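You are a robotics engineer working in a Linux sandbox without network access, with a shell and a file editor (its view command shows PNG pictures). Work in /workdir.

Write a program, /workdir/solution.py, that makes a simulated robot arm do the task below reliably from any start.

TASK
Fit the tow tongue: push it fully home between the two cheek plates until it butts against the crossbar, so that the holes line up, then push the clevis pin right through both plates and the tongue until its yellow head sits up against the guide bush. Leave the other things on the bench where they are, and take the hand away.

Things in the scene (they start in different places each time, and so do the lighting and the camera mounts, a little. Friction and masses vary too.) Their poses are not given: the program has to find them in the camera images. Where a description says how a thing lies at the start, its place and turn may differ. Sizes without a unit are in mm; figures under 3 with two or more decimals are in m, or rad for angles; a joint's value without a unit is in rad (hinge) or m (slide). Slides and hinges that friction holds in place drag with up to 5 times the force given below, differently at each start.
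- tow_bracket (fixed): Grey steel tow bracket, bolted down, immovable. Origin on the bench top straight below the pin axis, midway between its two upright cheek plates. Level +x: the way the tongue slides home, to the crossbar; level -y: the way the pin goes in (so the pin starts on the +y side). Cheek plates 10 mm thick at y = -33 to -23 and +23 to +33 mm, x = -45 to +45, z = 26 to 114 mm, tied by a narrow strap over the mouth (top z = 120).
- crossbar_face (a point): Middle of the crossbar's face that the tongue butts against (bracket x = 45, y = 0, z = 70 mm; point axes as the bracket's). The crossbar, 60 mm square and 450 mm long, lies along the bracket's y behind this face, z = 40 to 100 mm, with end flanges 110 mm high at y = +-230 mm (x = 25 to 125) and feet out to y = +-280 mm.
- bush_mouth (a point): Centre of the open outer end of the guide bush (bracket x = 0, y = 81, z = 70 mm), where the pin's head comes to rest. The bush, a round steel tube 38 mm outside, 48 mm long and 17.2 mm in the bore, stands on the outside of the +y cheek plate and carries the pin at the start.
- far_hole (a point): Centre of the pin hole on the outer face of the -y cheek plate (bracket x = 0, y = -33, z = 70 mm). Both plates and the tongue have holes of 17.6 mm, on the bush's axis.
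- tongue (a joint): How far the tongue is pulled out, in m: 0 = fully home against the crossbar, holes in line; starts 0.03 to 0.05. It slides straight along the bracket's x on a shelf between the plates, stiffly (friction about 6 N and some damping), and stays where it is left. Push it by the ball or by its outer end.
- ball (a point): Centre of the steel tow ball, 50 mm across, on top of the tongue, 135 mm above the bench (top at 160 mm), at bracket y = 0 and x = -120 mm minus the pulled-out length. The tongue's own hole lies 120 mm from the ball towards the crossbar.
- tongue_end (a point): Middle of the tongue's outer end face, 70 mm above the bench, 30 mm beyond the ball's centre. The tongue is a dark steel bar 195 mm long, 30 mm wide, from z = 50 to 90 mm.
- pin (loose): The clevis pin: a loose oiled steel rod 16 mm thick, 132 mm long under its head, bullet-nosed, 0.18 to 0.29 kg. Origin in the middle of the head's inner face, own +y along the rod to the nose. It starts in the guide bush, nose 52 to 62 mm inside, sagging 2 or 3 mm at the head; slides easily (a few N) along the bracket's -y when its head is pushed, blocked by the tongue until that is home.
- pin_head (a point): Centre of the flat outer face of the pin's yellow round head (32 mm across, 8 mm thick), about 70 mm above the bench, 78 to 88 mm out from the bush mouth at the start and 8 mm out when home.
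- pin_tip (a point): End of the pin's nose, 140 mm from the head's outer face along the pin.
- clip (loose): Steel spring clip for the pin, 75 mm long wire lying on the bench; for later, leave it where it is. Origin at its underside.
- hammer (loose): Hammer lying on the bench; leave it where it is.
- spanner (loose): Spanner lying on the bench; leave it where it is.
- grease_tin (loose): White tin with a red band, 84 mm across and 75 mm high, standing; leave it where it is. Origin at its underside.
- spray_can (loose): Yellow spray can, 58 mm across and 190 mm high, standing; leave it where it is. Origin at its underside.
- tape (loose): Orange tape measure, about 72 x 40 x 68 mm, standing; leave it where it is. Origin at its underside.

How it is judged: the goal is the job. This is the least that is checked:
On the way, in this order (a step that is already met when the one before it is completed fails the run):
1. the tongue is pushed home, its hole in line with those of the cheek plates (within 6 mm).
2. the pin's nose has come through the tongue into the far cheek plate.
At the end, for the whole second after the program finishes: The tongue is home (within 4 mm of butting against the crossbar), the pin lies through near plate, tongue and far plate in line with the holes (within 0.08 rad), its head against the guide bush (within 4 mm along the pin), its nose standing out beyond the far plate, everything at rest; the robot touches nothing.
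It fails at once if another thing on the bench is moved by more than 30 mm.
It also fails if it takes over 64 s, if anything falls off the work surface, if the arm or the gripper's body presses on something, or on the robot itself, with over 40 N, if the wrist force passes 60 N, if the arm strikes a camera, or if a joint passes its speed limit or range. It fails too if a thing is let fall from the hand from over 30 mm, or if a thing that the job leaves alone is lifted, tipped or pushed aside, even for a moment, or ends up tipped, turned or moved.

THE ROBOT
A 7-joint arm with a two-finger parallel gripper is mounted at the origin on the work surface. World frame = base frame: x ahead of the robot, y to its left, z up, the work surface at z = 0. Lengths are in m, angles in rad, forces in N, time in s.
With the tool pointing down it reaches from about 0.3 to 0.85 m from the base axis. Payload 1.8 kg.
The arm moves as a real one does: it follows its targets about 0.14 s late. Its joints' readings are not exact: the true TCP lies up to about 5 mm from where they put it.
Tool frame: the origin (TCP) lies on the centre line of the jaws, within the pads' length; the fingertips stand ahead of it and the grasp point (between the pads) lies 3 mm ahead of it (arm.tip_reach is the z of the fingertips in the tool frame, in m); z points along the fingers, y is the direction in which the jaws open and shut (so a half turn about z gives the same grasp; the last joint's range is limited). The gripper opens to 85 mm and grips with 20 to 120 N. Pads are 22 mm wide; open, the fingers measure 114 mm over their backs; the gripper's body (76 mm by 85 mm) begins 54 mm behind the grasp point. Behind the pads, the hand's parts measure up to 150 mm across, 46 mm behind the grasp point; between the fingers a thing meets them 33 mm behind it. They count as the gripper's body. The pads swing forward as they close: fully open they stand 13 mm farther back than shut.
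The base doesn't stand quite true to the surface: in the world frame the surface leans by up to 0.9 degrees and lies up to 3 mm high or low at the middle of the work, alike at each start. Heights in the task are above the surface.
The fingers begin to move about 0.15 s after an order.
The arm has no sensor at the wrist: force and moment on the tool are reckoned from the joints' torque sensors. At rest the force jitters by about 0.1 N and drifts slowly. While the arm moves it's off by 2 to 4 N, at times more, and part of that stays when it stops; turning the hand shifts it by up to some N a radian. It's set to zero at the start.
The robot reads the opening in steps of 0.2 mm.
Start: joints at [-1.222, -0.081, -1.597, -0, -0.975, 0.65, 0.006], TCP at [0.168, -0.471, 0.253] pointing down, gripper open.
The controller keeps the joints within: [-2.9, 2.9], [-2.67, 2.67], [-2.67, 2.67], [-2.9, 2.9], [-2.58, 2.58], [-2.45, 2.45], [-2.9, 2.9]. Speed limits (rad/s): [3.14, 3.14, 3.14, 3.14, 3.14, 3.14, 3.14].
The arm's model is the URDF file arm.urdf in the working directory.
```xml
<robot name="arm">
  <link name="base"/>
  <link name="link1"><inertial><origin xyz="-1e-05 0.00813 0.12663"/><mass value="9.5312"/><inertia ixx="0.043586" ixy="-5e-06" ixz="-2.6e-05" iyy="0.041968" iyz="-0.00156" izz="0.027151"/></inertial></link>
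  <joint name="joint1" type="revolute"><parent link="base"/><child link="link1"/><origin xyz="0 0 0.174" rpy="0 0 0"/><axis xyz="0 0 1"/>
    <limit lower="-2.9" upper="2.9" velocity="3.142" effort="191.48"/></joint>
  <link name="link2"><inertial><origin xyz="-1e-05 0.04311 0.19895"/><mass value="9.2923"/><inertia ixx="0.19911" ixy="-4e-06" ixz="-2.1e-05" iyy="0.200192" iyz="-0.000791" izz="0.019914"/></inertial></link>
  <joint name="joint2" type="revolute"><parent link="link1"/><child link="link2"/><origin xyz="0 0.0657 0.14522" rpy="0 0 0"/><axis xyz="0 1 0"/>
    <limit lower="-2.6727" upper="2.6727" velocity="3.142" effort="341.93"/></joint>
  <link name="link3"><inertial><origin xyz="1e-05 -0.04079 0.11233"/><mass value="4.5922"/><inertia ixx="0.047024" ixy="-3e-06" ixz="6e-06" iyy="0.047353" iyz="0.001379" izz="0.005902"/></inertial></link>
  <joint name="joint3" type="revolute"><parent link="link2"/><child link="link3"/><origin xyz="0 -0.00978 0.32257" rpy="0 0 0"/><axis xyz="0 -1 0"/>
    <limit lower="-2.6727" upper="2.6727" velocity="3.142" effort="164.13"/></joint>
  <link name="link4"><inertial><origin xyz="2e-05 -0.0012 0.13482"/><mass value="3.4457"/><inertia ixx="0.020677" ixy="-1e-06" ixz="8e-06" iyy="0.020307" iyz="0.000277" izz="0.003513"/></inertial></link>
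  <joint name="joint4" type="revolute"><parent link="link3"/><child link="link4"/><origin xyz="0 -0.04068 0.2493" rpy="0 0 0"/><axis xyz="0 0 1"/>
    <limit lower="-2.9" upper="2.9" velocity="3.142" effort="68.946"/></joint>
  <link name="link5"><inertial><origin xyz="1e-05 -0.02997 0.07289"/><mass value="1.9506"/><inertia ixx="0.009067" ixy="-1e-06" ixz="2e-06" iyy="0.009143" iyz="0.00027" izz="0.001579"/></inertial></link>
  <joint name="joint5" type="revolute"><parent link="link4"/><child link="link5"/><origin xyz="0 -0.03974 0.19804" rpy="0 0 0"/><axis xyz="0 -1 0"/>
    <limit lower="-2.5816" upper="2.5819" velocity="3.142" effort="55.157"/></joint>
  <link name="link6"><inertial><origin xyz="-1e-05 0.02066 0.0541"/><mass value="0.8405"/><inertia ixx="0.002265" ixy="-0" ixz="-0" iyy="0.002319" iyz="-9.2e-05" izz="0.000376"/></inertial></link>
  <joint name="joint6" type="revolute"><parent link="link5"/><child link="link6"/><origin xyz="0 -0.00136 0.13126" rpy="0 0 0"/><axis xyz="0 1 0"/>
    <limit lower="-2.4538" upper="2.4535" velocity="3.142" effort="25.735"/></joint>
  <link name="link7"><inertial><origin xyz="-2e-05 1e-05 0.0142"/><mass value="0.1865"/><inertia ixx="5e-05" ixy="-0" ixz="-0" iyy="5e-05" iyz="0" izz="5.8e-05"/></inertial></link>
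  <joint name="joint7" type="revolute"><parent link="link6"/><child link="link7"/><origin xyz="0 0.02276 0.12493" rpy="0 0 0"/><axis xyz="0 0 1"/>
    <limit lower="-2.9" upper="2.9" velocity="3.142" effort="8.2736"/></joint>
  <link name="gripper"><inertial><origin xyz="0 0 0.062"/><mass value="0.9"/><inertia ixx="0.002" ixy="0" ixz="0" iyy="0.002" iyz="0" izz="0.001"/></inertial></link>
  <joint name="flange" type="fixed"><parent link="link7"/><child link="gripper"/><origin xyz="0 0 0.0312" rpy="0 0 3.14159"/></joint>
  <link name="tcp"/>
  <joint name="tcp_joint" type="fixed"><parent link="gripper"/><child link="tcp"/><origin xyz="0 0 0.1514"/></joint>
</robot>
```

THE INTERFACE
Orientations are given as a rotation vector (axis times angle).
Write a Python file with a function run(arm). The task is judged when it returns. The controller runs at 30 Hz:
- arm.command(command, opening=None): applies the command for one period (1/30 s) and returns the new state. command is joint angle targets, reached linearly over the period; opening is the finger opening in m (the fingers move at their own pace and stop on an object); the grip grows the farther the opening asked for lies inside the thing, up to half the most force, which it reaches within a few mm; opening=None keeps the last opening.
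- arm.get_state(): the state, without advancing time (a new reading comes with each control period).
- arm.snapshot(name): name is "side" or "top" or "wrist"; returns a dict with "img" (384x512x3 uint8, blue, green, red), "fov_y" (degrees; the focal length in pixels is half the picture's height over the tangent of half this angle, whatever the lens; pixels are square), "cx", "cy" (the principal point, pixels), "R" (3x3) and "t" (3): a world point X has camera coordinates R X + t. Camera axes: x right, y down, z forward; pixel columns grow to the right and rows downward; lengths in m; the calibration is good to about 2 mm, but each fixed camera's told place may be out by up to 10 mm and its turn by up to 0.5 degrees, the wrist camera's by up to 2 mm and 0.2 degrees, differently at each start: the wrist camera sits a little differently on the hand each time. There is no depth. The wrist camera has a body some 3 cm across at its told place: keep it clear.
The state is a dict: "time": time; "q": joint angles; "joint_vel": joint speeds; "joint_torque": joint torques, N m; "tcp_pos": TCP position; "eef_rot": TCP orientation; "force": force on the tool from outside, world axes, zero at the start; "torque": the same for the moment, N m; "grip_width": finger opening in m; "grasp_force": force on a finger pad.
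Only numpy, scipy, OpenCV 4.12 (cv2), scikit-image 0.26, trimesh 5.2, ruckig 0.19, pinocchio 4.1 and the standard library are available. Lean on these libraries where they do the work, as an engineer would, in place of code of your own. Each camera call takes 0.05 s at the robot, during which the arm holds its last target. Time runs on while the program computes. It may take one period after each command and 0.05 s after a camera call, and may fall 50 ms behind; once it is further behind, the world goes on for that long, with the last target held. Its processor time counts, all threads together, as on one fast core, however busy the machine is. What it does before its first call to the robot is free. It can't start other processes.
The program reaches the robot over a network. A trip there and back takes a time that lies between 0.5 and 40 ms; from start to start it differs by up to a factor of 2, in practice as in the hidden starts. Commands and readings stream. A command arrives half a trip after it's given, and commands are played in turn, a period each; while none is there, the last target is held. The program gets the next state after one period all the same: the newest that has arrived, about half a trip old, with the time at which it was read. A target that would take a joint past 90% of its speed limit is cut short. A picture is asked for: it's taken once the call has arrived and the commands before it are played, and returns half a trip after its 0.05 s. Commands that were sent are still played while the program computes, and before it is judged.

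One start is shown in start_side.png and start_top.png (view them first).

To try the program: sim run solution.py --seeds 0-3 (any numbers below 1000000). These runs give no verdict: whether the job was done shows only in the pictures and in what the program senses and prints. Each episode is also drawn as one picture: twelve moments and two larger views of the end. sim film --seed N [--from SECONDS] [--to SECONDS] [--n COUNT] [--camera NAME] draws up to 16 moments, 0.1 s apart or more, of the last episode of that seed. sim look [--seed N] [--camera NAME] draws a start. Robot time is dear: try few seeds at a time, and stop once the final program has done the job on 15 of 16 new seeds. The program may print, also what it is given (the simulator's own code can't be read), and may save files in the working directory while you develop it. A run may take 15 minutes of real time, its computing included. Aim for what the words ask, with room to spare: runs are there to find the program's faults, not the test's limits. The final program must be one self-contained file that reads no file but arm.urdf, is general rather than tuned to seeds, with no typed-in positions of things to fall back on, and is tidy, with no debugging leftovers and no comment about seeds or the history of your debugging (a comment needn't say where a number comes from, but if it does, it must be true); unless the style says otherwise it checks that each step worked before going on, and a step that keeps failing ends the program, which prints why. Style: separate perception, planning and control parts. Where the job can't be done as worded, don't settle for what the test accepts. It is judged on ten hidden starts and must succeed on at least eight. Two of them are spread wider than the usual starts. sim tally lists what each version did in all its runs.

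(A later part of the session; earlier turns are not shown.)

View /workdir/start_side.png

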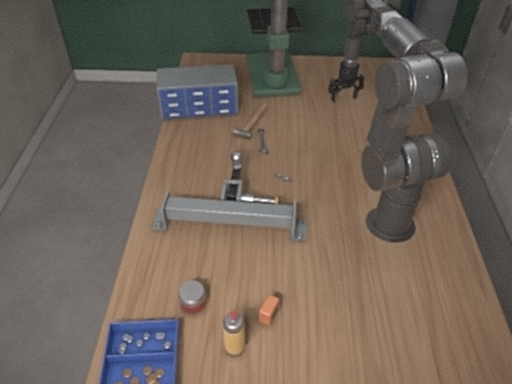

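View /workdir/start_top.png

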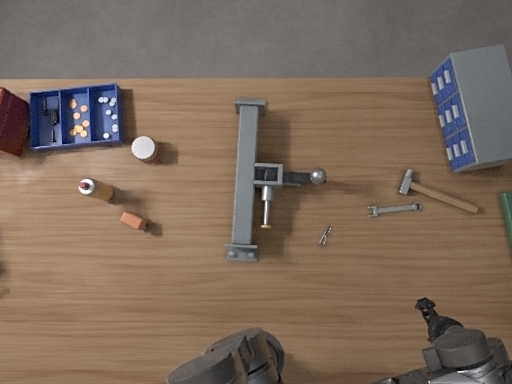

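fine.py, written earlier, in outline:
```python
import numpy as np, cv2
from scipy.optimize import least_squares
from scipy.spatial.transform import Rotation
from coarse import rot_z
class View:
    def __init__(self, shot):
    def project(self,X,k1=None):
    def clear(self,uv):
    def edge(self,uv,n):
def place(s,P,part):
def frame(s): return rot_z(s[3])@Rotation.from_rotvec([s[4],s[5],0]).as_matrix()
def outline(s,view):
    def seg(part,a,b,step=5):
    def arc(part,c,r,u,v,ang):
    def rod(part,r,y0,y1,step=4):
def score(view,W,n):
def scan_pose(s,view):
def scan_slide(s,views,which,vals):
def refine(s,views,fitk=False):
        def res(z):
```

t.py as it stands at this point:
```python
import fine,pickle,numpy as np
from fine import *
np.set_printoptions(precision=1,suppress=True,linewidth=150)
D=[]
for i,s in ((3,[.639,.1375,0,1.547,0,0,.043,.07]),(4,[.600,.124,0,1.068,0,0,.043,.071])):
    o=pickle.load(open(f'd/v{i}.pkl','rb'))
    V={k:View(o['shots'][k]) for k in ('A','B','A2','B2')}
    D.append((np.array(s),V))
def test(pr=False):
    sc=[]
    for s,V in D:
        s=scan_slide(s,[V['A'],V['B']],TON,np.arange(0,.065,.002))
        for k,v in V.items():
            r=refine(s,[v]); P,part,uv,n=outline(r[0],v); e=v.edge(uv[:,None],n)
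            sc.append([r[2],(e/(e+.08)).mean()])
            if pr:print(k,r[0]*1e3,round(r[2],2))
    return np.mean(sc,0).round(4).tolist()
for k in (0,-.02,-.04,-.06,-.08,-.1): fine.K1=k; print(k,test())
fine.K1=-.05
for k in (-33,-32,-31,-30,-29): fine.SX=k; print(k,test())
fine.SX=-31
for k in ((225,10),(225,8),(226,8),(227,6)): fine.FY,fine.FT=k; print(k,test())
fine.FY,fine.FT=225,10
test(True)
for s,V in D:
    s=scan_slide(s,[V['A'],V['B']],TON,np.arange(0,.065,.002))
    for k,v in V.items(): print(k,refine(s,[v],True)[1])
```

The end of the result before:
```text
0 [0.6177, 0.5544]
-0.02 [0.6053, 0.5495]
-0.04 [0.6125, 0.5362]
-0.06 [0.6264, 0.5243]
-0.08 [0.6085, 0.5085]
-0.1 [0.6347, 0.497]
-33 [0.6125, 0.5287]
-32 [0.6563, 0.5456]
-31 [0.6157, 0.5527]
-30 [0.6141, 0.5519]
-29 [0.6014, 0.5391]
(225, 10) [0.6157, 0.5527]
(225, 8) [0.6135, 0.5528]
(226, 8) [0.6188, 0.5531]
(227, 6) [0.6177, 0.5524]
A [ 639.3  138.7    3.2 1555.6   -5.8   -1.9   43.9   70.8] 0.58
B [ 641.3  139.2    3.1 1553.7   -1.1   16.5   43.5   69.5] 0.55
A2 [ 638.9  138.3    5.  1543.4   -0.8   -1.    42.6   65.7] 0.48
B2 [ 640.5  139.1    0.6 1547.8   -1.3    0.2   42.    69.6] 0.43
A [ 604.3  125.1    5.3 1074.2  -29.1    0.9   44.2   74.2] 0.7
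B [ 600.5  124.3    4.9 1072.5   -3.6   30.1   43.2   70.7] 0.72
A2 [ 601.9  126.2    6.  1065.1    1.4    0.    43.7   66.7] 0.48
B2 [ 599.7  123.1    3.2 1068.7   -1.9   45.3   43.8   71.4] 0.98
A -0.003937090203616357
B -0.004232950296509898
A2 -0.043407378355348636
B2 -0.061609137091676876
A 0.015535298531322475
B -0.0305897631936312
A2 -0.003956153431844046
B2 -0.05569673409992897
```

```bash
cd /workdir; cat > t2.py <<'E'
import fine,pickle,numpy as np
from fine import *
np.set_printoptions(precision=1,suppress=True,linewidth=150)
fine.SX=-31; fine.K1=-0.02
o=pickle.load(open(f'd/v4.pkl','rb'))
V={k:View(o['shots'][k]) for k in ('A','B','A2','B2')}
s=np.array([.600,.124,0,1.068,0,0,.043,.071])
ims=[]
for k in ('B','B2'):
    r=refine(s,[V[k]]);print(r[0]*1e3)
    ims.append(draw(r[0],V[k],3.5)[:1080])
cv2.imwrite('m.png',np.vstack(ims)[:,200:1700])
E
python t2.py
```

View /workdir/m.png

```text
[ 600.   124.5    1.7 1069.4   -2.3   31.2   43.2   71.5]
[ 599.3  123.5    0.1 1066.6    0.1   40.7   43.4   72.1]
```

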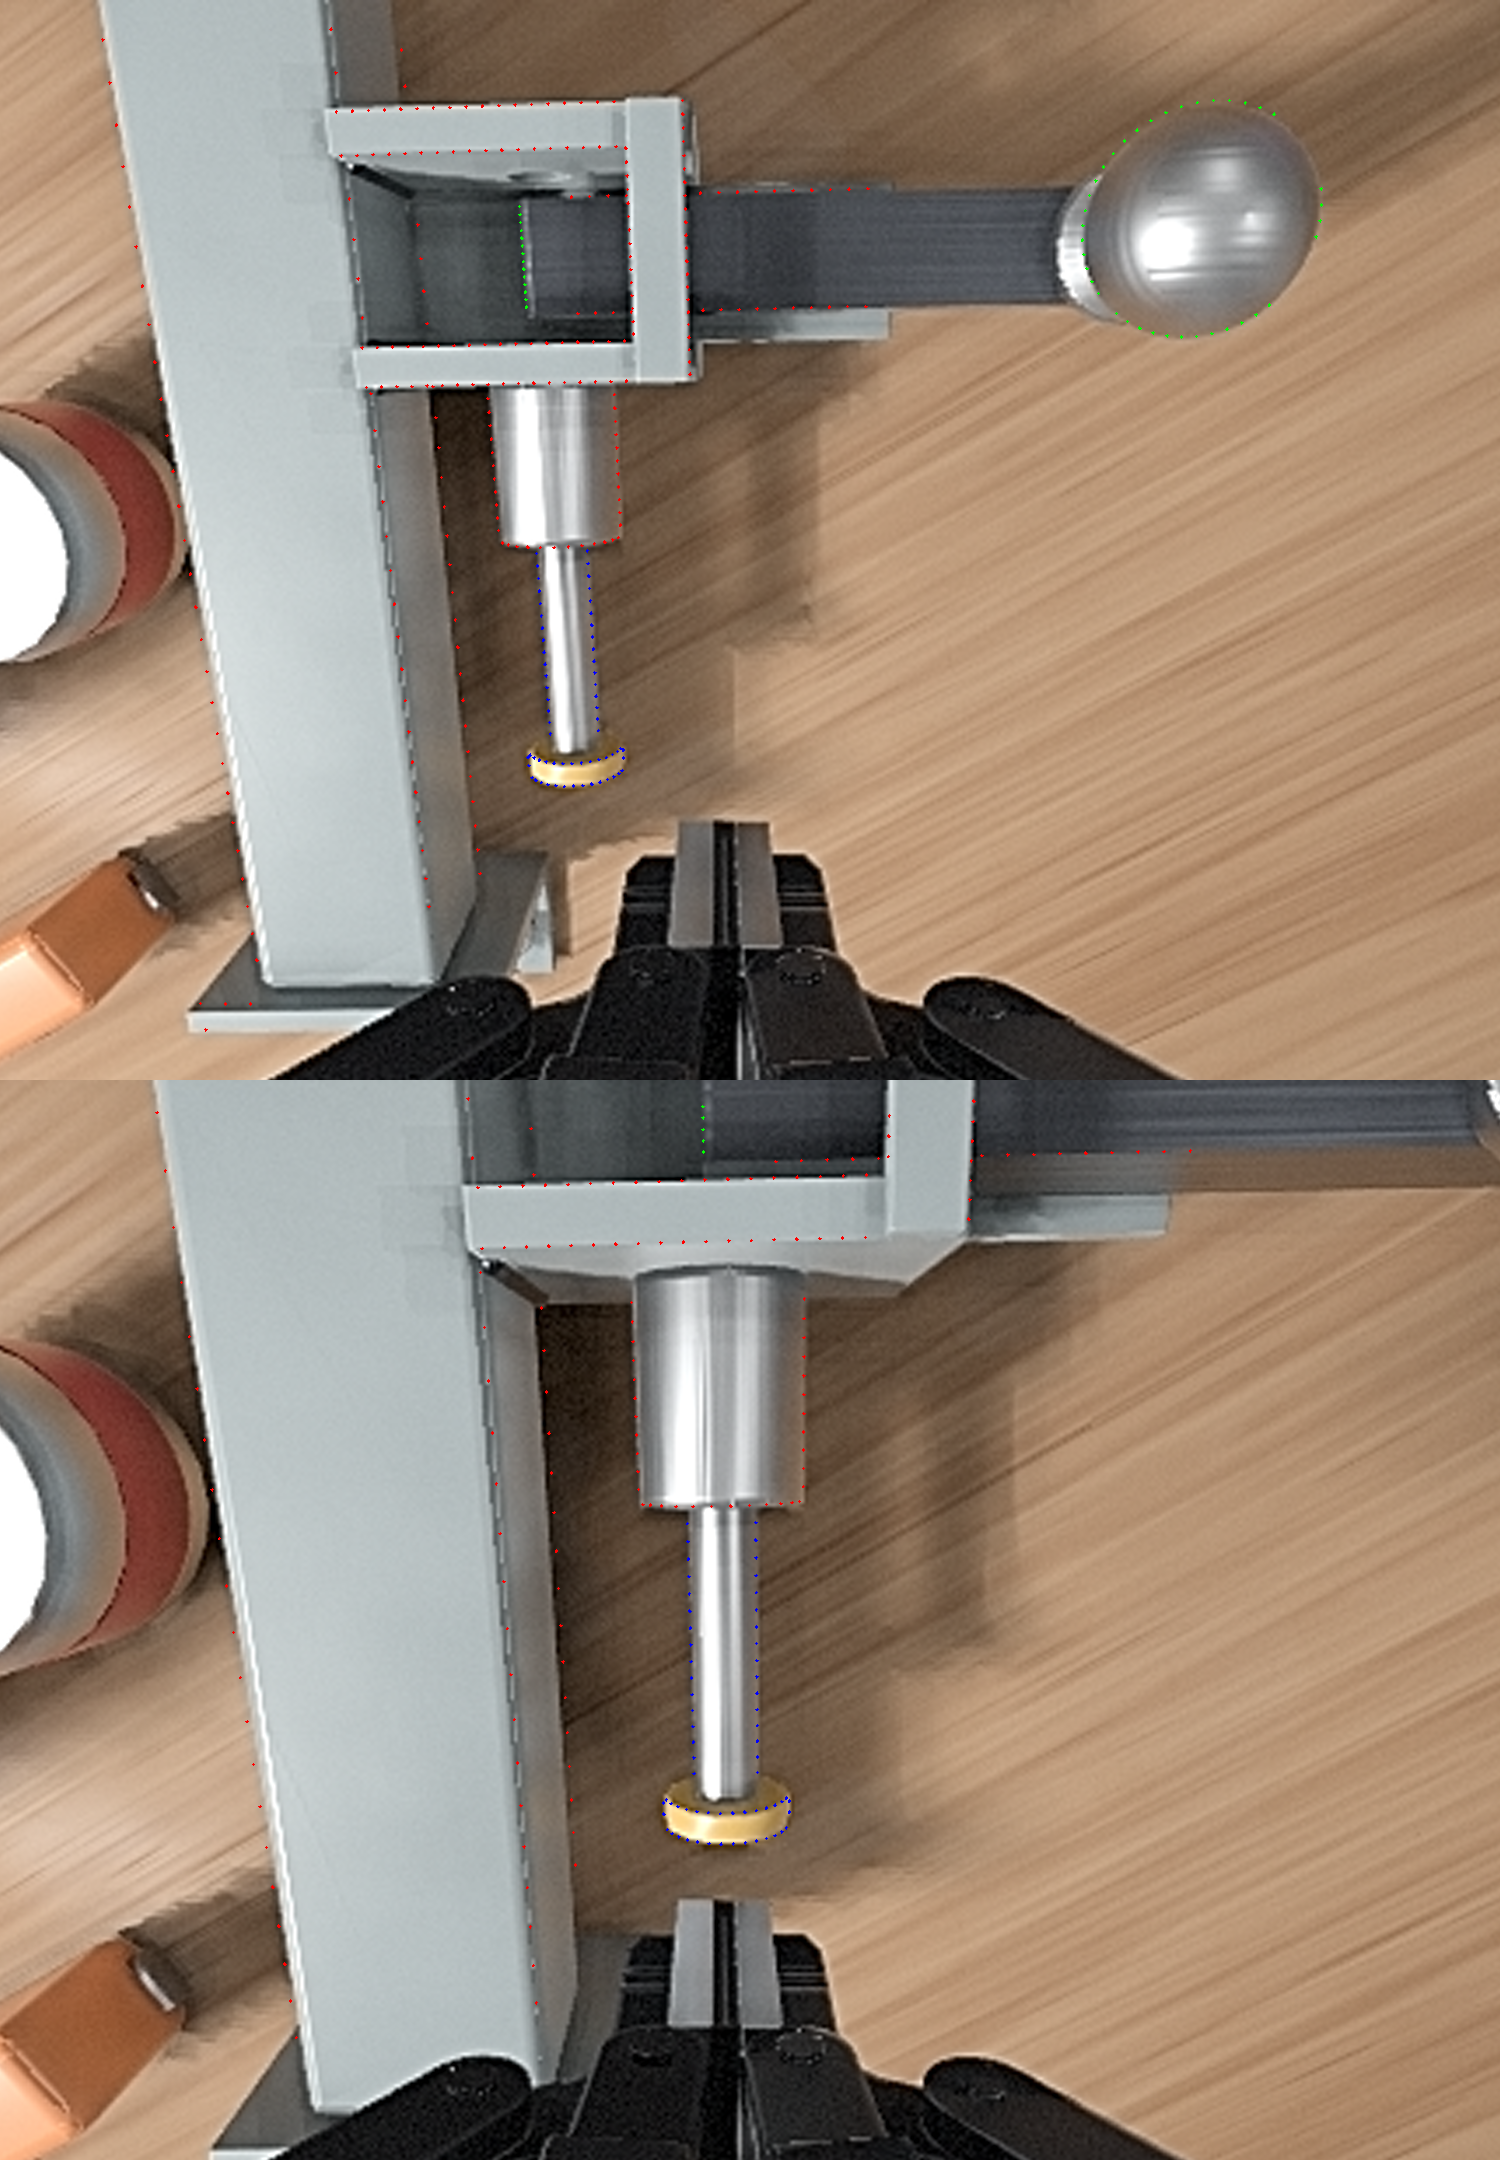

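```bash
cd /workdir; cat > solution.py <<'E'
"""Fit the tow tongue: push it home by its ball, then push the clevis pin through.

Perception  finds the bracket in the top picture and fits an edge model of bracket,
            tongue and pin to wrist pictures.
Planning    turns a fitted scene into tool poses and straight pushing strokes.
Control     follows straight lines and pushes under force supervision.
Both pushes are made with the side of the shut finger pads, the hand pointing down.
"""
from dataclasses import dataclass, replace

import cv2
import numpy as np
import pinocchio as pin
from scipy.spatial.transform import Rotation

MM = 1e-3
EX, EY, EZ = np.eye(3)

# Geometry in the bracket's frame (m).
AXIS_Z = 0.070
BUSH_MOUTH_Y = 0.081
HEAD_THICKNESS = 0.008
BALL_HOME = np.array([-0.120, 0.0, 0.135])
BALL_RADIUS = 0.025
PIN_DROOP = 0.022       # slope of the pin while it hangs out of the bush


class TaskError(Exception):
    """A step failed and can't be recovered."""


def rot_z(angle):
    return Rotation.from_rotvec(angle * EZ).as_matrix()


# ----------------------------------------------------------------------------
# Perception
# ----------------------------------------------------------------------------

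FIXED, TONGUE, PIN = range(3)


@dataclass(frozen=True)
class Scene:
    """The bracket's pose, and how far tongue and pin stand out from home."""
    x: float
    y: float
    z: float = 0.0
    yaw: float = 0.0
    roll: float = 0.0
    pitch: float = 0.0
    tongue_out: float = 0.04
    pin_out: float = 0.075

    def vector(self):
        return np.array([self.x, self.y, self.z, self.yaw, self.roll, self.pitch,
                         self.tongue_out, self.pin_out])

    @property
    def origin(self):
        return np.array([self.x, self.y, self.z])

    @property
    def axes(self):
        return rot_z(self.yaw) @ Rotation.from_rotvec([self.roll, self.pitch, 0]).as_matrix()

    def to_world(self, points):
        return np.asarray(points) @ self.axes.T + self.origin

    def slid(self, points, parts):
        """Move model points, given with everything home, to where their parts stand."""
        points = points.copy()
        points[parts == TONGUE, 0] -= self.tongue_out
        on_pin = parts == PIN
        points[on_pin, 1] += self.pin_out
        points[on_pin, 2] -= PIN_DROOP * (points[on_pin, 1] - 0.05)
        return points

    def place(self, points, parts):
        return self.to_world(self.slid(points, parts))


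class View:
    """A picture with its pinhole camera."""

    def __init__(self, shot):
        self.img = shot["img"]
        self.R, self.t = np.asarray(shot["R"]), np.asarray(shot["t"])
        self.focal = self.img.shape[0] / 2 / np.tan(np.radians(shot["fov_y"]) / 2)
        self.centre = np.array([shot["cx"], shot["cy"]])
        self.eye = -self.R.T @ self.t
        blue, green, red = cv2.split(cv2.GaussianBlur(self.img.astype(np.float32), (0, 0), 0.9))
        self.brightness = np.log((blue + green + red) / 3 + 20)
        self.warmth = (red - blue) / (red + blue + 20)     # wood is warm, steel is neutral

    def project(self, points):
        cam = points @ self.R.T + self.t
        return self.focal * cam[..., :2] / cam[..., 2:] + self.centre


class WristView(View):
    """A wrist picture, taken with the fingers shut, prepared for edge fitting."""

    # Upper outline of the shut fingers: pixels from the middle column, picture row.
    FINGER_OUTLINE = ([0, 22, 42, 44, 85, 260], [226, 226, 240, 268, 268, 365])

    def __init__(self, shot):
        super().__init__(shot)
        features = cv2.merge([self.brightness, 4 * self.warmth])
        self.gradient = np.dstack([cv2.Sobel(features, -1, 1, 0, scale=1 / 8),
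                                   cv2.Sobel(features, -1, 0, 1, scale=1 / 8)])

    def shows(self, pixels):
        """Which pixels lie inside the picture and clear of the fingers."""
        u, v = pixels[..., 0], pixels[..., 1]
        last_row = np.interp(np.abs(u - self.centre[0]), *self.FINGER_OUTLINE)
        return (u > 4) & (u < self.img.shape[1] - 5) & (v > 4) & (v < last_row)

    def edge_strength(self, pixels, normals):
        """Strength (0 to 1) of edges with the given normals (n, 2) at pixels (n, m, 2)."""
        g = cv2.remap(self.gradient, pixels.astype(np.float32), None, cv2.INTER_LINEAR)
        gu, gv = g[..., :2], g[..., 2:]
        nu, nv = normals[:, 0, None, None], normals[:, 1, None, None]
        across = np.linalg.norm(gu * nu + gv * nv, axis=-1)
        along = np.linalg.norm(gu * nv - gv * nu, axis=-1)
        contrast = np.maximum(across - along, 0)
        return contrast / (contrast + 0.08)


class EdgeModel:
    """Sample points on the edges and silhouettes that a view should show (built in mm)."""

    BLOCKS = [  # what can hide an edge: part, low corner, high corner
        (FIXED, (47, -225, 42), (103, 225, 98)),
        (FIXED, (-45, 23, 26), (45, 33, 114)),
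        (FIXED, (-45, -33, 26), (45, -23, 114)),
        (FIXED, (-45, -33, 114), (-31, 33, 120)),
        (FIXED, (25, 225, 0), (125, 235, 110)),
        (FIXED, (25, -235, 0), (125, -225, 110)),
        (FIXED, (-14, 33, 56), (14, 81, 84)),
        (TONGUE, (-150, -15, 50), (45, 15, 90)),
    ]

    def __init__(self, scene, view):
        self._eye = scene.axes.T @ (view.eye - scene.origin) / MM
        self._samples = []
        self._add_bracket()
        self._add_tongue(scene.tongue_out / MM)
        self._add_pin(scene.pin_out / MM)
        points, tangents, parts = (np.concatenate(a) for a in zip(*self._samples))
        points = points * MM
        pixels = view.project(scene.place(points, parts))
        step = view.project(scene.place(points + tangents * MM, parts)) - pixels
        normals = step[:, ::-1] * [-1, 1] / np.linalg.norm(step, axis=1, keepdims=True)
        keep = view.shows(pixels) & ~self._hidden(scene.slid(points, parts) / MM, scene)
        self.points, self.parts = points[keep], parts[keep]
        self.pixels, self.normals = pixels[keep], normals[keep]

    def _add_bracket(self):
        # The crossbar's long edges are rounded, so their silhouettes lie a little inside.
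        self._line(FIXED, (104, -220, 99), (104, 220, 99), 10)
        self._line(FIXED, (46, -220, 41), (46, 220, 41), 10)
        for side in (-1, 1):
            for y in (23, 33):
                self._line(FIXED, (-29, side * y, 114), (43, side * y, 114), 4)
            for y in (225, 235):
                self._line(FIXED, (25, side * y, 110), (125, side * y, 110), 8)
            # The tongue's long edges look the same wherever it stands.
            self._line(FIXED, (-95, side * 15, 90), (-10, side * 15, 90), 5)
        self._line(FIXED, (-45, -33, 120), (-45, 33, 120), 3)
        self._line(FIXED, (-31, -23, 120), (-31, 23, 120), 3)
        self._cylinder(FIXED, 19, 36, 80, rims=[81])

    def _add_tongue(self, out):
        self._line(TONGUE, (45, -14, 90), (45, 14, 90), 2)
        centre, radius = BALL_HOME / MM, BALL_RADIUS / MM
        sight = self._eye + out * EX - centre
        sine = radius / np.linalg.norm(sight)
        sight /= np.linalg.norm(sight)
        u = np.cross(sight, EY)
        u /= np.linalg.norm(u)
        self._arc(TONGUE, centre + sight * radius * sine, radius * np.sqrt(1 - sine ** 2),
                  u, np.cross(sight, u), np.linspace(0, 2 * np.pi, 48, endpoint=False))

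    def _add_pin(self, out):
        if out > 15:
            self._cylinder(FIXED, 8, 84, 78 + min(out, 30))
        self._cylinder(PIN, 16, 82, 88, rims=[81, 89])

    def _line(self, part, start, end, spacing):
        span = np.subtract(end, start)
        length = np.linalg.norm(span)
        count = max(int(length / spacing), 2)
        points = start + (np.arange(count)[:, None] + 0.5) / count * span
        self._samples.append((points, np.tile(span / length, (count, 1)), np.full(count, part)))

    def _arc(self, part, centre, radius, u, v, angles):
        cos, sin = np.cos(angles)[:, None], np.sin(angles)[:, None]
        self._samples.append((centre + radius * (cos * u + sin * v), cos * v - sin * u,
                              np.full(len(angles), part)))

    def _cylinder(self, part, radius, y0, y1, rims=()):
        """Silhouette lines and the near halves of the rims of a cylinder on the pin axis."""
        height = AXIS_Z / MM
        facing = np.arctan2(self._eye[2] - height, self._eye[0])
        half = np.arccos(radius / np.hypot(self._eye[2] - height, self._eye[0]))
        for angle in (facing - half, facing + half):
            x, z = radius * np.cos(angle), height + radius * np.sin(angle)
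            self._line(part, (x, y0, z), (x, y1, z), 4)
        for y in rims:
            self._arc(part, np.array([0, y, height]), radius, EX, EZ,
                      facing + half * np.linspace(-0.8, 0.8, 14))

    def _hidden(self, points, scene):
        rays = self._eye - points
        rays[np.abs(rays) < 1e-6] = 1e-6
        hidden = np.zeros(len(points), bool)
        for part, low, high in self.BLOCKS:
            shifted = points + (part == TONGUE) * scene.tongue_out / MM * EX
            t0, t1 = (np.add(low, 0.5) - shifted) / rays, (np.add(high, -0.5) - shifted) / rays
            enter, leave = np.minimum(t0, t1).max(axis=1), np.maximum(t0, t1).min(axis=1)
            hidden |= (enter < leave) & (leave > 0)
        return hidden


def find_bracket(view):
    """Rough pose from the top picture: match the bracket's grey plan against the wood."""
    cell, half = 0.004, 80
    plan = [(45, 105, -230, 230), (25, 125, -255, -225), (25, 125, 225, 255), (-45, 45, -33, 33),
            (-185, -45, -15, 15), (-19, 19, 33, 81), (-8, 8, 81, 155)]
    xs, ys = np.arange(0.0, 1.2, cell), np.arange(-0.8, 0.8, cell)
    grid = np.stack(np.broadcast_arrays(xs[None], ys[:, None], 0.095), axis=-1)
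    greyness = cv2.remap(np.clip(1 - np.abs(view.warmth) / 0.19, 0, 1),
                         view.project(grid).astype(np.float32), None, cv2.INTER_LINEAR,
                         borderMode=cv2.BORDER_REPLICATE)
    disc = cv2.getStructuringElement(cv2.MORPH_ELLIPSE, (15, 15))
    matches = []
    for yaw in np.radians(np.arange(-180, 180, 3)):
        inside = np.zeros((2 * half + 1, 2 * half + 1), np.uint8)
        for x0, x1, y0, y1 in plan:
            corners = np.array([[x0, y0], [x1, y0], [x1, y1], [x0, y1]]) @ rot_z(yaw)[:2, :2].T
            cv2.fillConvexPoly(inside, np.int32(np.round((corners * MM / cell + half) * 16)), 1, shift=4)
        around = cv2.dilate(inside, disc) - inside
        template = np.float32(inside / inside.sum() - around / around.sum())
        _, score, _, (col, row) = cv2.minMaxLoc(cv2.matchTemplate(greyness, template, cv2.TM_CCORR))
        matches.append((score, Scene(xs[col + half], ys[row + half], yaw=yaw)))
    score, scene = max(matches, key=lambda match: match[0])
    return scene if score > 0.3 else None


def search_pose(scene, view):
    """Grid search of place and turn round the guess, for the best edge support."""
    steps = np.arange(-0.04, 0.041, 0.002)
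    shifts = np.stack(np.meshgrid(steps, steps, [0.0]), axis=-1).reshape(-1, 3)
    model = EdgeModel(scene, view)
    fixed = model.parts == FIXED
    matches = []
    for turn in np.radians(np.arange(-4, 4.1, 1)):
        turned = replace(scene, yaw=scene.yaw + turn)
        pixels = view.project(turned.to_world(model.points[fixed])[:, None] + shifts)
        support = (view.edge_strength(pixels, model.normals[fixed]) * view.shows(pixels)).mean(axis=0)
        dx, dy, _ = shifts[support.argmax()]
        matches.append((support.max(), replace(turned, x=scene.x + dx, y=scene.y + dy)))
    return max(matches, key=lambda match: match[0])[1]


def search_slide(scene, view, part, field, travel):
    """Search a sliding part's whole travel for the best edge support."""
    def support(candidate):
        model = EdgeModel(candidate, view)
        own = model.parts == part
        if not own.any():
            return 0.0
        return view.edge_strength(model.pixels[own, None], model.normals[own]).sum() / max(own.sum(), 24)

    return max((replace(scene, **{field: out}) for out in np.arange(-0.003, travel, 0.0015)), key=support)


def refine(scene, view):
    """Robust Gauss-Newton fit to the nearest edges. Also gives each part's share of edges found."""
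    anchor = replace(scene, z=0.0, roll=0.0, pitch=0.0).vector()
    prior = np.diag(1 / np.array([0.02, 0.02, 0.003, 0.05, 0.004, 0.004, 0.01, 0.01]))
    for reach in (4, 4, 3, 3, 2, 2, 2):
        model = EdgeModel(scene, view)
        offsets = np.arange(-reach, reach + 0.01, 0.25)
        strength = view.edge_strength(
            model.pixels[:, None] + offsets[:, None] * model.normals[:, None], model.normals)
        best = (strength * np.exp(-0.1 * (offsets / reach) ** 2)).argmax(axis=1)
        error, peak = offsets[best], strength[np.arange(len(best)), best]
        found = (peak > 0.2) & (np.abs(error) < reach)
        weight = np.sqrt(found * peak / (1 + (2 * error / reach) ** 2))
        state = scene.vector()
        jacobian = np.column_stack([
            ((view.project(Scene(*(state + nudge)).place(model.points, model.parts)) - model.pixels)
             * model.normals).sum(axis=1) / 1e-5 for nudge in 1e-5 * np.eye(len(state))])
        step = np.linalg.lstsq(np.vstack([weight[:, None] * jacobian, prior]),
                               np.r_[weight * error, prior @ (anchor - state)], rcond=None)[0]
        scene = Scene(*(state + step))
    shares = [found[model.parts == part].sum() / max((model.parts == part).sum(), 20)
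              for part in (FIXED, TONGUE, PIN)]
    return scene, shares


def fit_scene(guess, view, rough):
    """The scene in a wrist picture, or None if the model doesn't fit it."""
    scene = search_pose(guess, view) if rough else guess
    for _ in range(2):
        scene = search_slide(scene, view, TONGUE, "tongue_out", 0.065)
        scene = search_slide(scene, view, PIN, "pin_out", 0.095)
        scene, shares = refine(scene, view)
    return scene if shares[FIXED] > 0.6 and min(shares) > 0.4 else None


# ----------------------------------------------------------------------------
# Planning
# ----------------------------------------------------------------------------

PAD_HALF_WIDTH = 0.011
RUN_UP = 0.016          # free travel before a stroke meets its part
CLEAR_HEIGHT = 0.22     # TCP height at which the hand passes over the ball
SURVEY_POINTS = [(-0.07, 0.10, 0.29), (-0.08, 0.11, 0.32), (-0.06, 0.09, 0.27)]


@dataclass(frozen=True)
class Stroke:
    """A straight push. Distances are measured along the direction, from the start."""
    start: np.ndarray
    direction: np.ndarray
    rotation: np.ndarray
    length: float       # where the part is expected to butt
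    speed: float
    max_force: float

    def point(self, distance):
        return self.start + distance * self.direction

    def above(self, distance):
        return np.r_[self.point(distance)[:2], CLEAR_HEIGHT]


def hand_down(heading):
    """Tool pointing down, with the camera and the side of the pads facing along the heading."""
    return rot_z(np.arctan2(heading[1], heading[0])) @ np.diag([1.0, -1.0, -1.0])


def plan_survey(scene, attempt=0):
    """A tool pose from which the wrist camera sees bracket, ball and pin head."""
    return scene.to_world(SURVEY_POINTS[attempt]), hand_down(scene.axes @ -EY)


def plan_stroke(scene, home_contact, direction, out, tcp_rise, speed, max_force):
    start = home_contact - (out + PAD_HALF_WIDTH + RUN_UP) * direction + tcp_rise * EZ
    heading = scene.axes @ direction
    return Stroke(scene.to_world(start), heading, hand_down(heading), out + RUN_UP, speed, max_force)


def plan_tongue_stroke(scene, tip_reach):
    """Push the back of the ball, its equator 14 mm up the pads."""
    return plan_stroke(scene, BALL_HOME - BALL_RADIUS * EX, EX, scene.tongue_out,
                       tip_reach - 0.014, speed=0.012, max_force=45.0)


def plan_pin_stroke(scene, tip_reach):
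    """Push the pin's head, the fingertips 9 mm below its centre."""
    head = np.array([0.0, BUSH_MOUTH_Y + HEAD_THICKNESS, AXIS_Z])
    return plan_stroke(scene, head, -EY, scene.pin_out, tip_reach - 0.009, speed=0.012, max_force=25.0)


# ----------------------------------------------------------------------------
# Control
# ----------------------------------------------------------------------------

PERIOD = 1 / 30


class Kinematics:
    LIMITS = np.array([2.9, 2.67, 2.67, 2.9, 2.58, 2.45, 2.9]) - 0.08

    def __init__(self):
        self.model = pin.buildModelFromUrdf("arm.urdf")
        self.data = self.model.createData()
        self.tcp = self.model.getFrameId("tcp")

    def forward(self, q):
        pin.framesForwardKinematics(self.model, self.data, q)
        pose = self.data.oMf[self.tcp]
        return pose.translation.copy(), pose.rotation.copy()

    def inverse(self, position, rotation, q):
        """Damped least squares, starting from the nearby configuration q."""
        for _ in range(50):
            p, r = self.forward(q)
            error = np.r_[position - p, pin.log3(rotation @ r.T)]
            if np.linalg.norm(error) < 1e-6:
                return q
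            jac = pin.computeFrameJacobian(self.model, self.data, q, self.tcp, pin.LOCAL_WORLD_ALIGNED)
            step = jac.T @ np.linalg.solve(jac @ jac.T + 1e-5 * np.eye(6), error)
            q = np.clip(q + step, -self.LIMITS, self.LIMITS)
        raise TaskError(f"the tool can't reach {np.round(position, 3)}")


class Controller:
    CREEP_SPEED = 0.003     # over the end of a stroke
    CREEP_ZONE = 0.006      # how far before the expected end the creeping starts
    OVERTRAVEL = 0.010      # how far past the expected end a stroke may go
    BUTT_FORCE = 12.0       # rise over the sliding force that means the part has butted
    BUMP_FORCE = 20.0       # change of force that stops a guarded move

    def __init__(self, arm, kinematics):
        self.arm, self.kinematics = arm, kinematics
        self.state = arm.get_state()
        self.target = np.array(self.state["q"])

    def send(self, q):
        self.target = q
        self.state = self.arm.command(q, opening=0.0)

    def send_pose(self, position, rotation):
        self.send(self.kinematics.inverse(position, rotation, self.target))

    def hold(self, seconds):
        for _ in range(round(seconds / PERIOD)):
            self.send(self.target)

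    def move(self, position, rotation, speed=0.25, guarded=False):
        """Straight minimum-jerk move at a mean speed. A guarded one backs out if it bumps."""
        p0, r0 = self.kinematics.forward(self.target)
        turn = pin.log3(rotation @ r0.T)
        seconds = max(np.linalg.norm(position - p0) / speed, np.linalg.norm(turn) / 0.9, 0.6)
        path = [self.target]
        for u in np.linspace(0, 1, round(seconds / PERIOD) + 1)[1:]:
            s = u ** 3 * (10 - 15 * u + 6 * u * u)
            path.append(self.kinematics.inverse(p0 + s * (position - p0), pin.exp3(s * turn) @ r0, path[-1]))
        rest_force = self.state["force"]
        for i, q in enumerate(path[1:]):
            self.send(q)
            if guarded and np.linalg.norm(self.state["force"] - rest_force) > self.BUMP_FORCE:
                for q_back in path[max(i - 4, 0)::-1]:
                    self.send(q_back)
                return False
        return True

    def push(self, stroke):
        """Push until the part butts or sticks. Gives the travel, and whether it butted near the end."""
        ordered, free_forces, sliding_forces = 0.0, [self.state["force"]], []
        butted = False
        while ordered < stroke.length + self.OVERTRAVEL:
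            near_end = ordered > stroke.length - self.CREEP_ZONE
            ordered += (self.CREEP_SPEED if near_end else stroke.speed) * PERIOD
            self.send_pose(stroke.point(ordered), stroke.rotation)
            travel = (self.state["tcp_pos"] - stroke.start) @ stroke.direction
            # The force reading is biased in motion, so it's tared during the run-up.
            if travel < RUN_UP / 2:
                free_forces.append(self.state["force"])
            force = self.state["force"] - np.median(free_forces[-12:], axis=0)
            resistance = -force @ stroke.direction
            if travel > RUN_UP + 0.004 and not near_end:
                sliding_forces.append(resistance)
            drag = np.median(sliding_forces[-20:]) if sliding_forces else np.inf
            if np.linalg.norm(force) > stroke.max_force or (near_end and resistance > drag + self.BUTT_FORCE):
                butted = near_end
                break
        # Dropping the target's lead over the arm stops the force from growing.
        self.send_pose(stroke.point(travel), stroke.rotation)
        return travel, butted


# ----------------------------------------------------------------------------
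# The task
# ----------------------------------------------------------------------------

class Job:
    TIME_LIMIT = 62.0
    HOME_TOLERANCE = 0.003
    ATTEMPTS = 3

    def __init__(self, arm):
        self.arm = arm
        self.control = Controller(arm, Kinematics())
        self.scene = None

    def run(self):
        self.locate()
        self.survey(rough=True)
        self.push_home("tongue", plan_tongue_stroke, lambda scene: scene.tongue_out)
        self.push_home("pin", plan_pin_stroke, lambda scene: scene.pin_out)

    def locate(self):
        for _ in range(self.ATTEMPTS):
            self.scene = find_bracket(View(self.arm.snapshot("top")))
            if self.scene is not None:
                return
        raise TaskError("the bracket wasn't found in the top picture")

    def survey(self, rough=False):
        """Update the scene from the wrist camera, with the hand well above the work."""
        for attempt in range(len(SURVEY_POINTS)):
            self.control.move(*plan_survey(self.scene, attempt))
            self.control.hold(0.4)
            scene = fit_scene(self.scene, WristView(self.arm.snapshot("wrist")), rough or attempt > 0)
            if scene is not None:
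                self.scene = scene
                return
        raise TaskError("the bracket's model doesn't fit the wrist pictures")

    def push_home(self, name, plan, stands_out):
        """Push a part until it's both felt to butt and seen to be home."""
        for _ in range(self.ATTEMPTS):
            stroke = plan(self.scene, self.arm.tip_reach)
            if self.control.state["time"] + stroke.length / stroke.speed + 12 > self.TIME_LIMIT:
                raise TaskError(f"no time left to push the {name}")
            butted = self.make_stroke(stroke)
            self.survey()
            out = stands_out(self.scene)
            print(f"{name}: {'butted' if butted else 'did not butt'}, seen {out / MM:.1f} mm from home")
            if butted and abs(out) < self.HOME_TOLERANCE:
                return
        raise TaskError(f"the {name} isn't home after {self.ATTEMPTS} pushes")

    def make_stroke(self, stroke):
        control = self.control
        control.move(stroke.above(0.0), stroke.rotation)
        control.hold(0.2)
        if not control.move(stroke.start, stroke.rotation, speed=0.09, guarded=True):
            print("the hand bumped into something on the way down")
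            return False
        control.hold(0.3)
        travel, butted = control.push(stroke)
        clear = max(travel - RUN_UP, 0.0)
        control.move(stroke.point(clear), stroke.rotation)
        control.move(stroke.above(clear), stroke.rotation, speed=0.15)
        return butted


def run(arm):
    try:
        Job(arm).run()
        print("done: tongue and pin are home")
    except TaskError as error:
        print(f"stopped: {error}")
E
cat > viz.py <<'E'
import cv2,numpy as np
from solution import *
def draw(s,view,z=2):
    im=cv2.resize(view.img,None,fx=z,fy=z,interpolation=cv2.INTER_CUBIC)
    m=EdgeModel(s,view)
    for p,a in zip(m.pixels,m.parts): cv2.circle(im,tuple(np.round(((p+.5)*z-.5)*4).astype(int)),5,[(0,0,255),(0,255,0),(255,0,0)][a],-1,shift=2)
    return im
E
cat > t.py <<'E'
import pickle,time
from viz import *
np.set_printoptions(precision=1,suppress=True,linewidth=150)
for i in (3,4):
    o=pickle.load(open(f'd/v{i}.pkl','rb'))['shots']
    g=find_bracket(View(o['top']));print(g.vector()*1e3)
    for k in ('B','A'):
        t=time.process_time();v=WristView(o[k]);s=fit_scene(g,v,True);print(k,s.vector()*1e3,np.array(refine(s,v)[1])*100,time.process_time()-t)
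E
python t.py
```

```text
[ 624.   144.     0.  1570.8    0.     0.    40.    75. ]
B [ 640.4  140.2   -1.3 1550.9    0.9    7.2   43.3   70.1] [ 97.8 100.   78.1] 1.5845361850000002
A [ 638.5  135.7   -1.2 1547.9    3.    12.6   43.    70.4] [97.  94.7 78.1] 1.4688023349999995
[ 608.   120.     0.  1047.2    0.     0.    40.    75. ]
B [ 600.5  126.4   -0.5 1071.4   -1.6   11.6   43.5   72. ] [ 95.9  91.9 100. ] 1.4651968369999997
A [ 600.3  123.9   -0.1 1068.2   -0.    15.    43.3   71.9] [ 98.3 100.  100. ] 1.3522474609999993
```

```bash
cd /workdir; cat > tail.py <<'E'

_run=run
def run(arm):
    import pickle,os
    L=dict(log=[],shots=[],fits=[],push=[])
    class A:
        tip_reach=arm.tip_reach
        def get_state(s): return arm.get_state()
        def command(s,q,opening=None):
            st=arm.command(q,opening); L['log'].append((q,st)); return st
        def snapshot(s,n):
            o=arm.snapshot(n); L['shots'].append(o); return o
    global fit_scene
    f=fit_scene
    def fit_scene(*a):
        r=f(*a); L['fits'].append(None if r is None else r.vector()); print('fit',None if r is None else (r.vector()*1e3).round(1).tolist()); return r
    p=Controller.push
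    def push(s,st):
        i=len(L['log']); r=p(s,st); L['push'].append((i,len(L['log']),st.start,st.direction,st.length,r)); print('push: travel-length %.1f mm'%((r[0]-st.length)*1e3),r[1]); return r
    Controller.push=push
    try: _run(A())
    finally:
        n=f'd/r{len(os.listdir("d"))}.pkl'; print(n); pickle.dump(L,open(n,'wb'))
E
cat > plot.py <<'E'
import pickle,sys,numpy as np,cv2
rows=[]
for n in sys.argv[1:]:
    L=pickle.load(open(f'd/r{n}.pkl','rb')); row=[]
    for i,j,st,d,ln,r in L['push'][:2]:
        im=np.full((300,900,3),255,np.uint8); S=[s for q,s in L['log'][i:j+20]]
        F=np.array([s['force'] for s in S]);F-=F[0]; tr=np.array([(s['tcp_pos']-st)@d for s in S])
        for y in range(-10,60,10): cv2.line(im,(0,240-4*y),(900,240-4*y),(200,200,200)); cv2.putText(im,str(y),(0,240-4*y),0,.4,(0,0,0))
        for c,v in (((0,0,255),-F@d),((0,160,0),F@np.cross([0,0,1],d)),((255,0,0),F[:,2]),((0,0,0),(tr-ln)*1e3+40)):
            cv2.polylines(im,[np.int32(np.c_[np.arange(len(v))*2.4,240-4*v])],False,c)
        cv2.putText(im,n,(40,20),0,.6,(0,0,0)); row.append(im)
    while len(row)<2: row.append(row[0]*0)
    rows.append(np.hstack(row))
cv2.imwrite('m.png',np.vstack(rows))
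E
cat solution.py tail.py > dev.py; sim run dev.py --seeds 1
```

```text
seed 1: ran (37.89 s, 1.57 s of it while the program computed)
  peaks (forces smoothed over 0.04 s; joint_speed as a share of its limit): {'wrist_N': 25.52, 'joint_speed': 0.61}
  printed:
    fit [640.6, 139.8, 0.0, 1548.8, -2.1, 7.7, 42.2, 70.2]
    push: travel-length -4.4 mm True
    fit [640.7, 139.7, 0.9, 1551.4, -3.2, 9.4, 0.3, 69.8]
    tongue: butted, seen 0.3 mm from home
    push: travel-length 1.1 mm True
    fit [640.7, 139.8, 0.8, 1550.5, -2.9, 9.2, 0.4, 0.1]
    pin: butted, seen 0.1 mm from home
    done: tongue and pin are home
    d/r5.pkl
seed 1 drawn, picture: /workdir/pics/film_6_1.png
1 run
```

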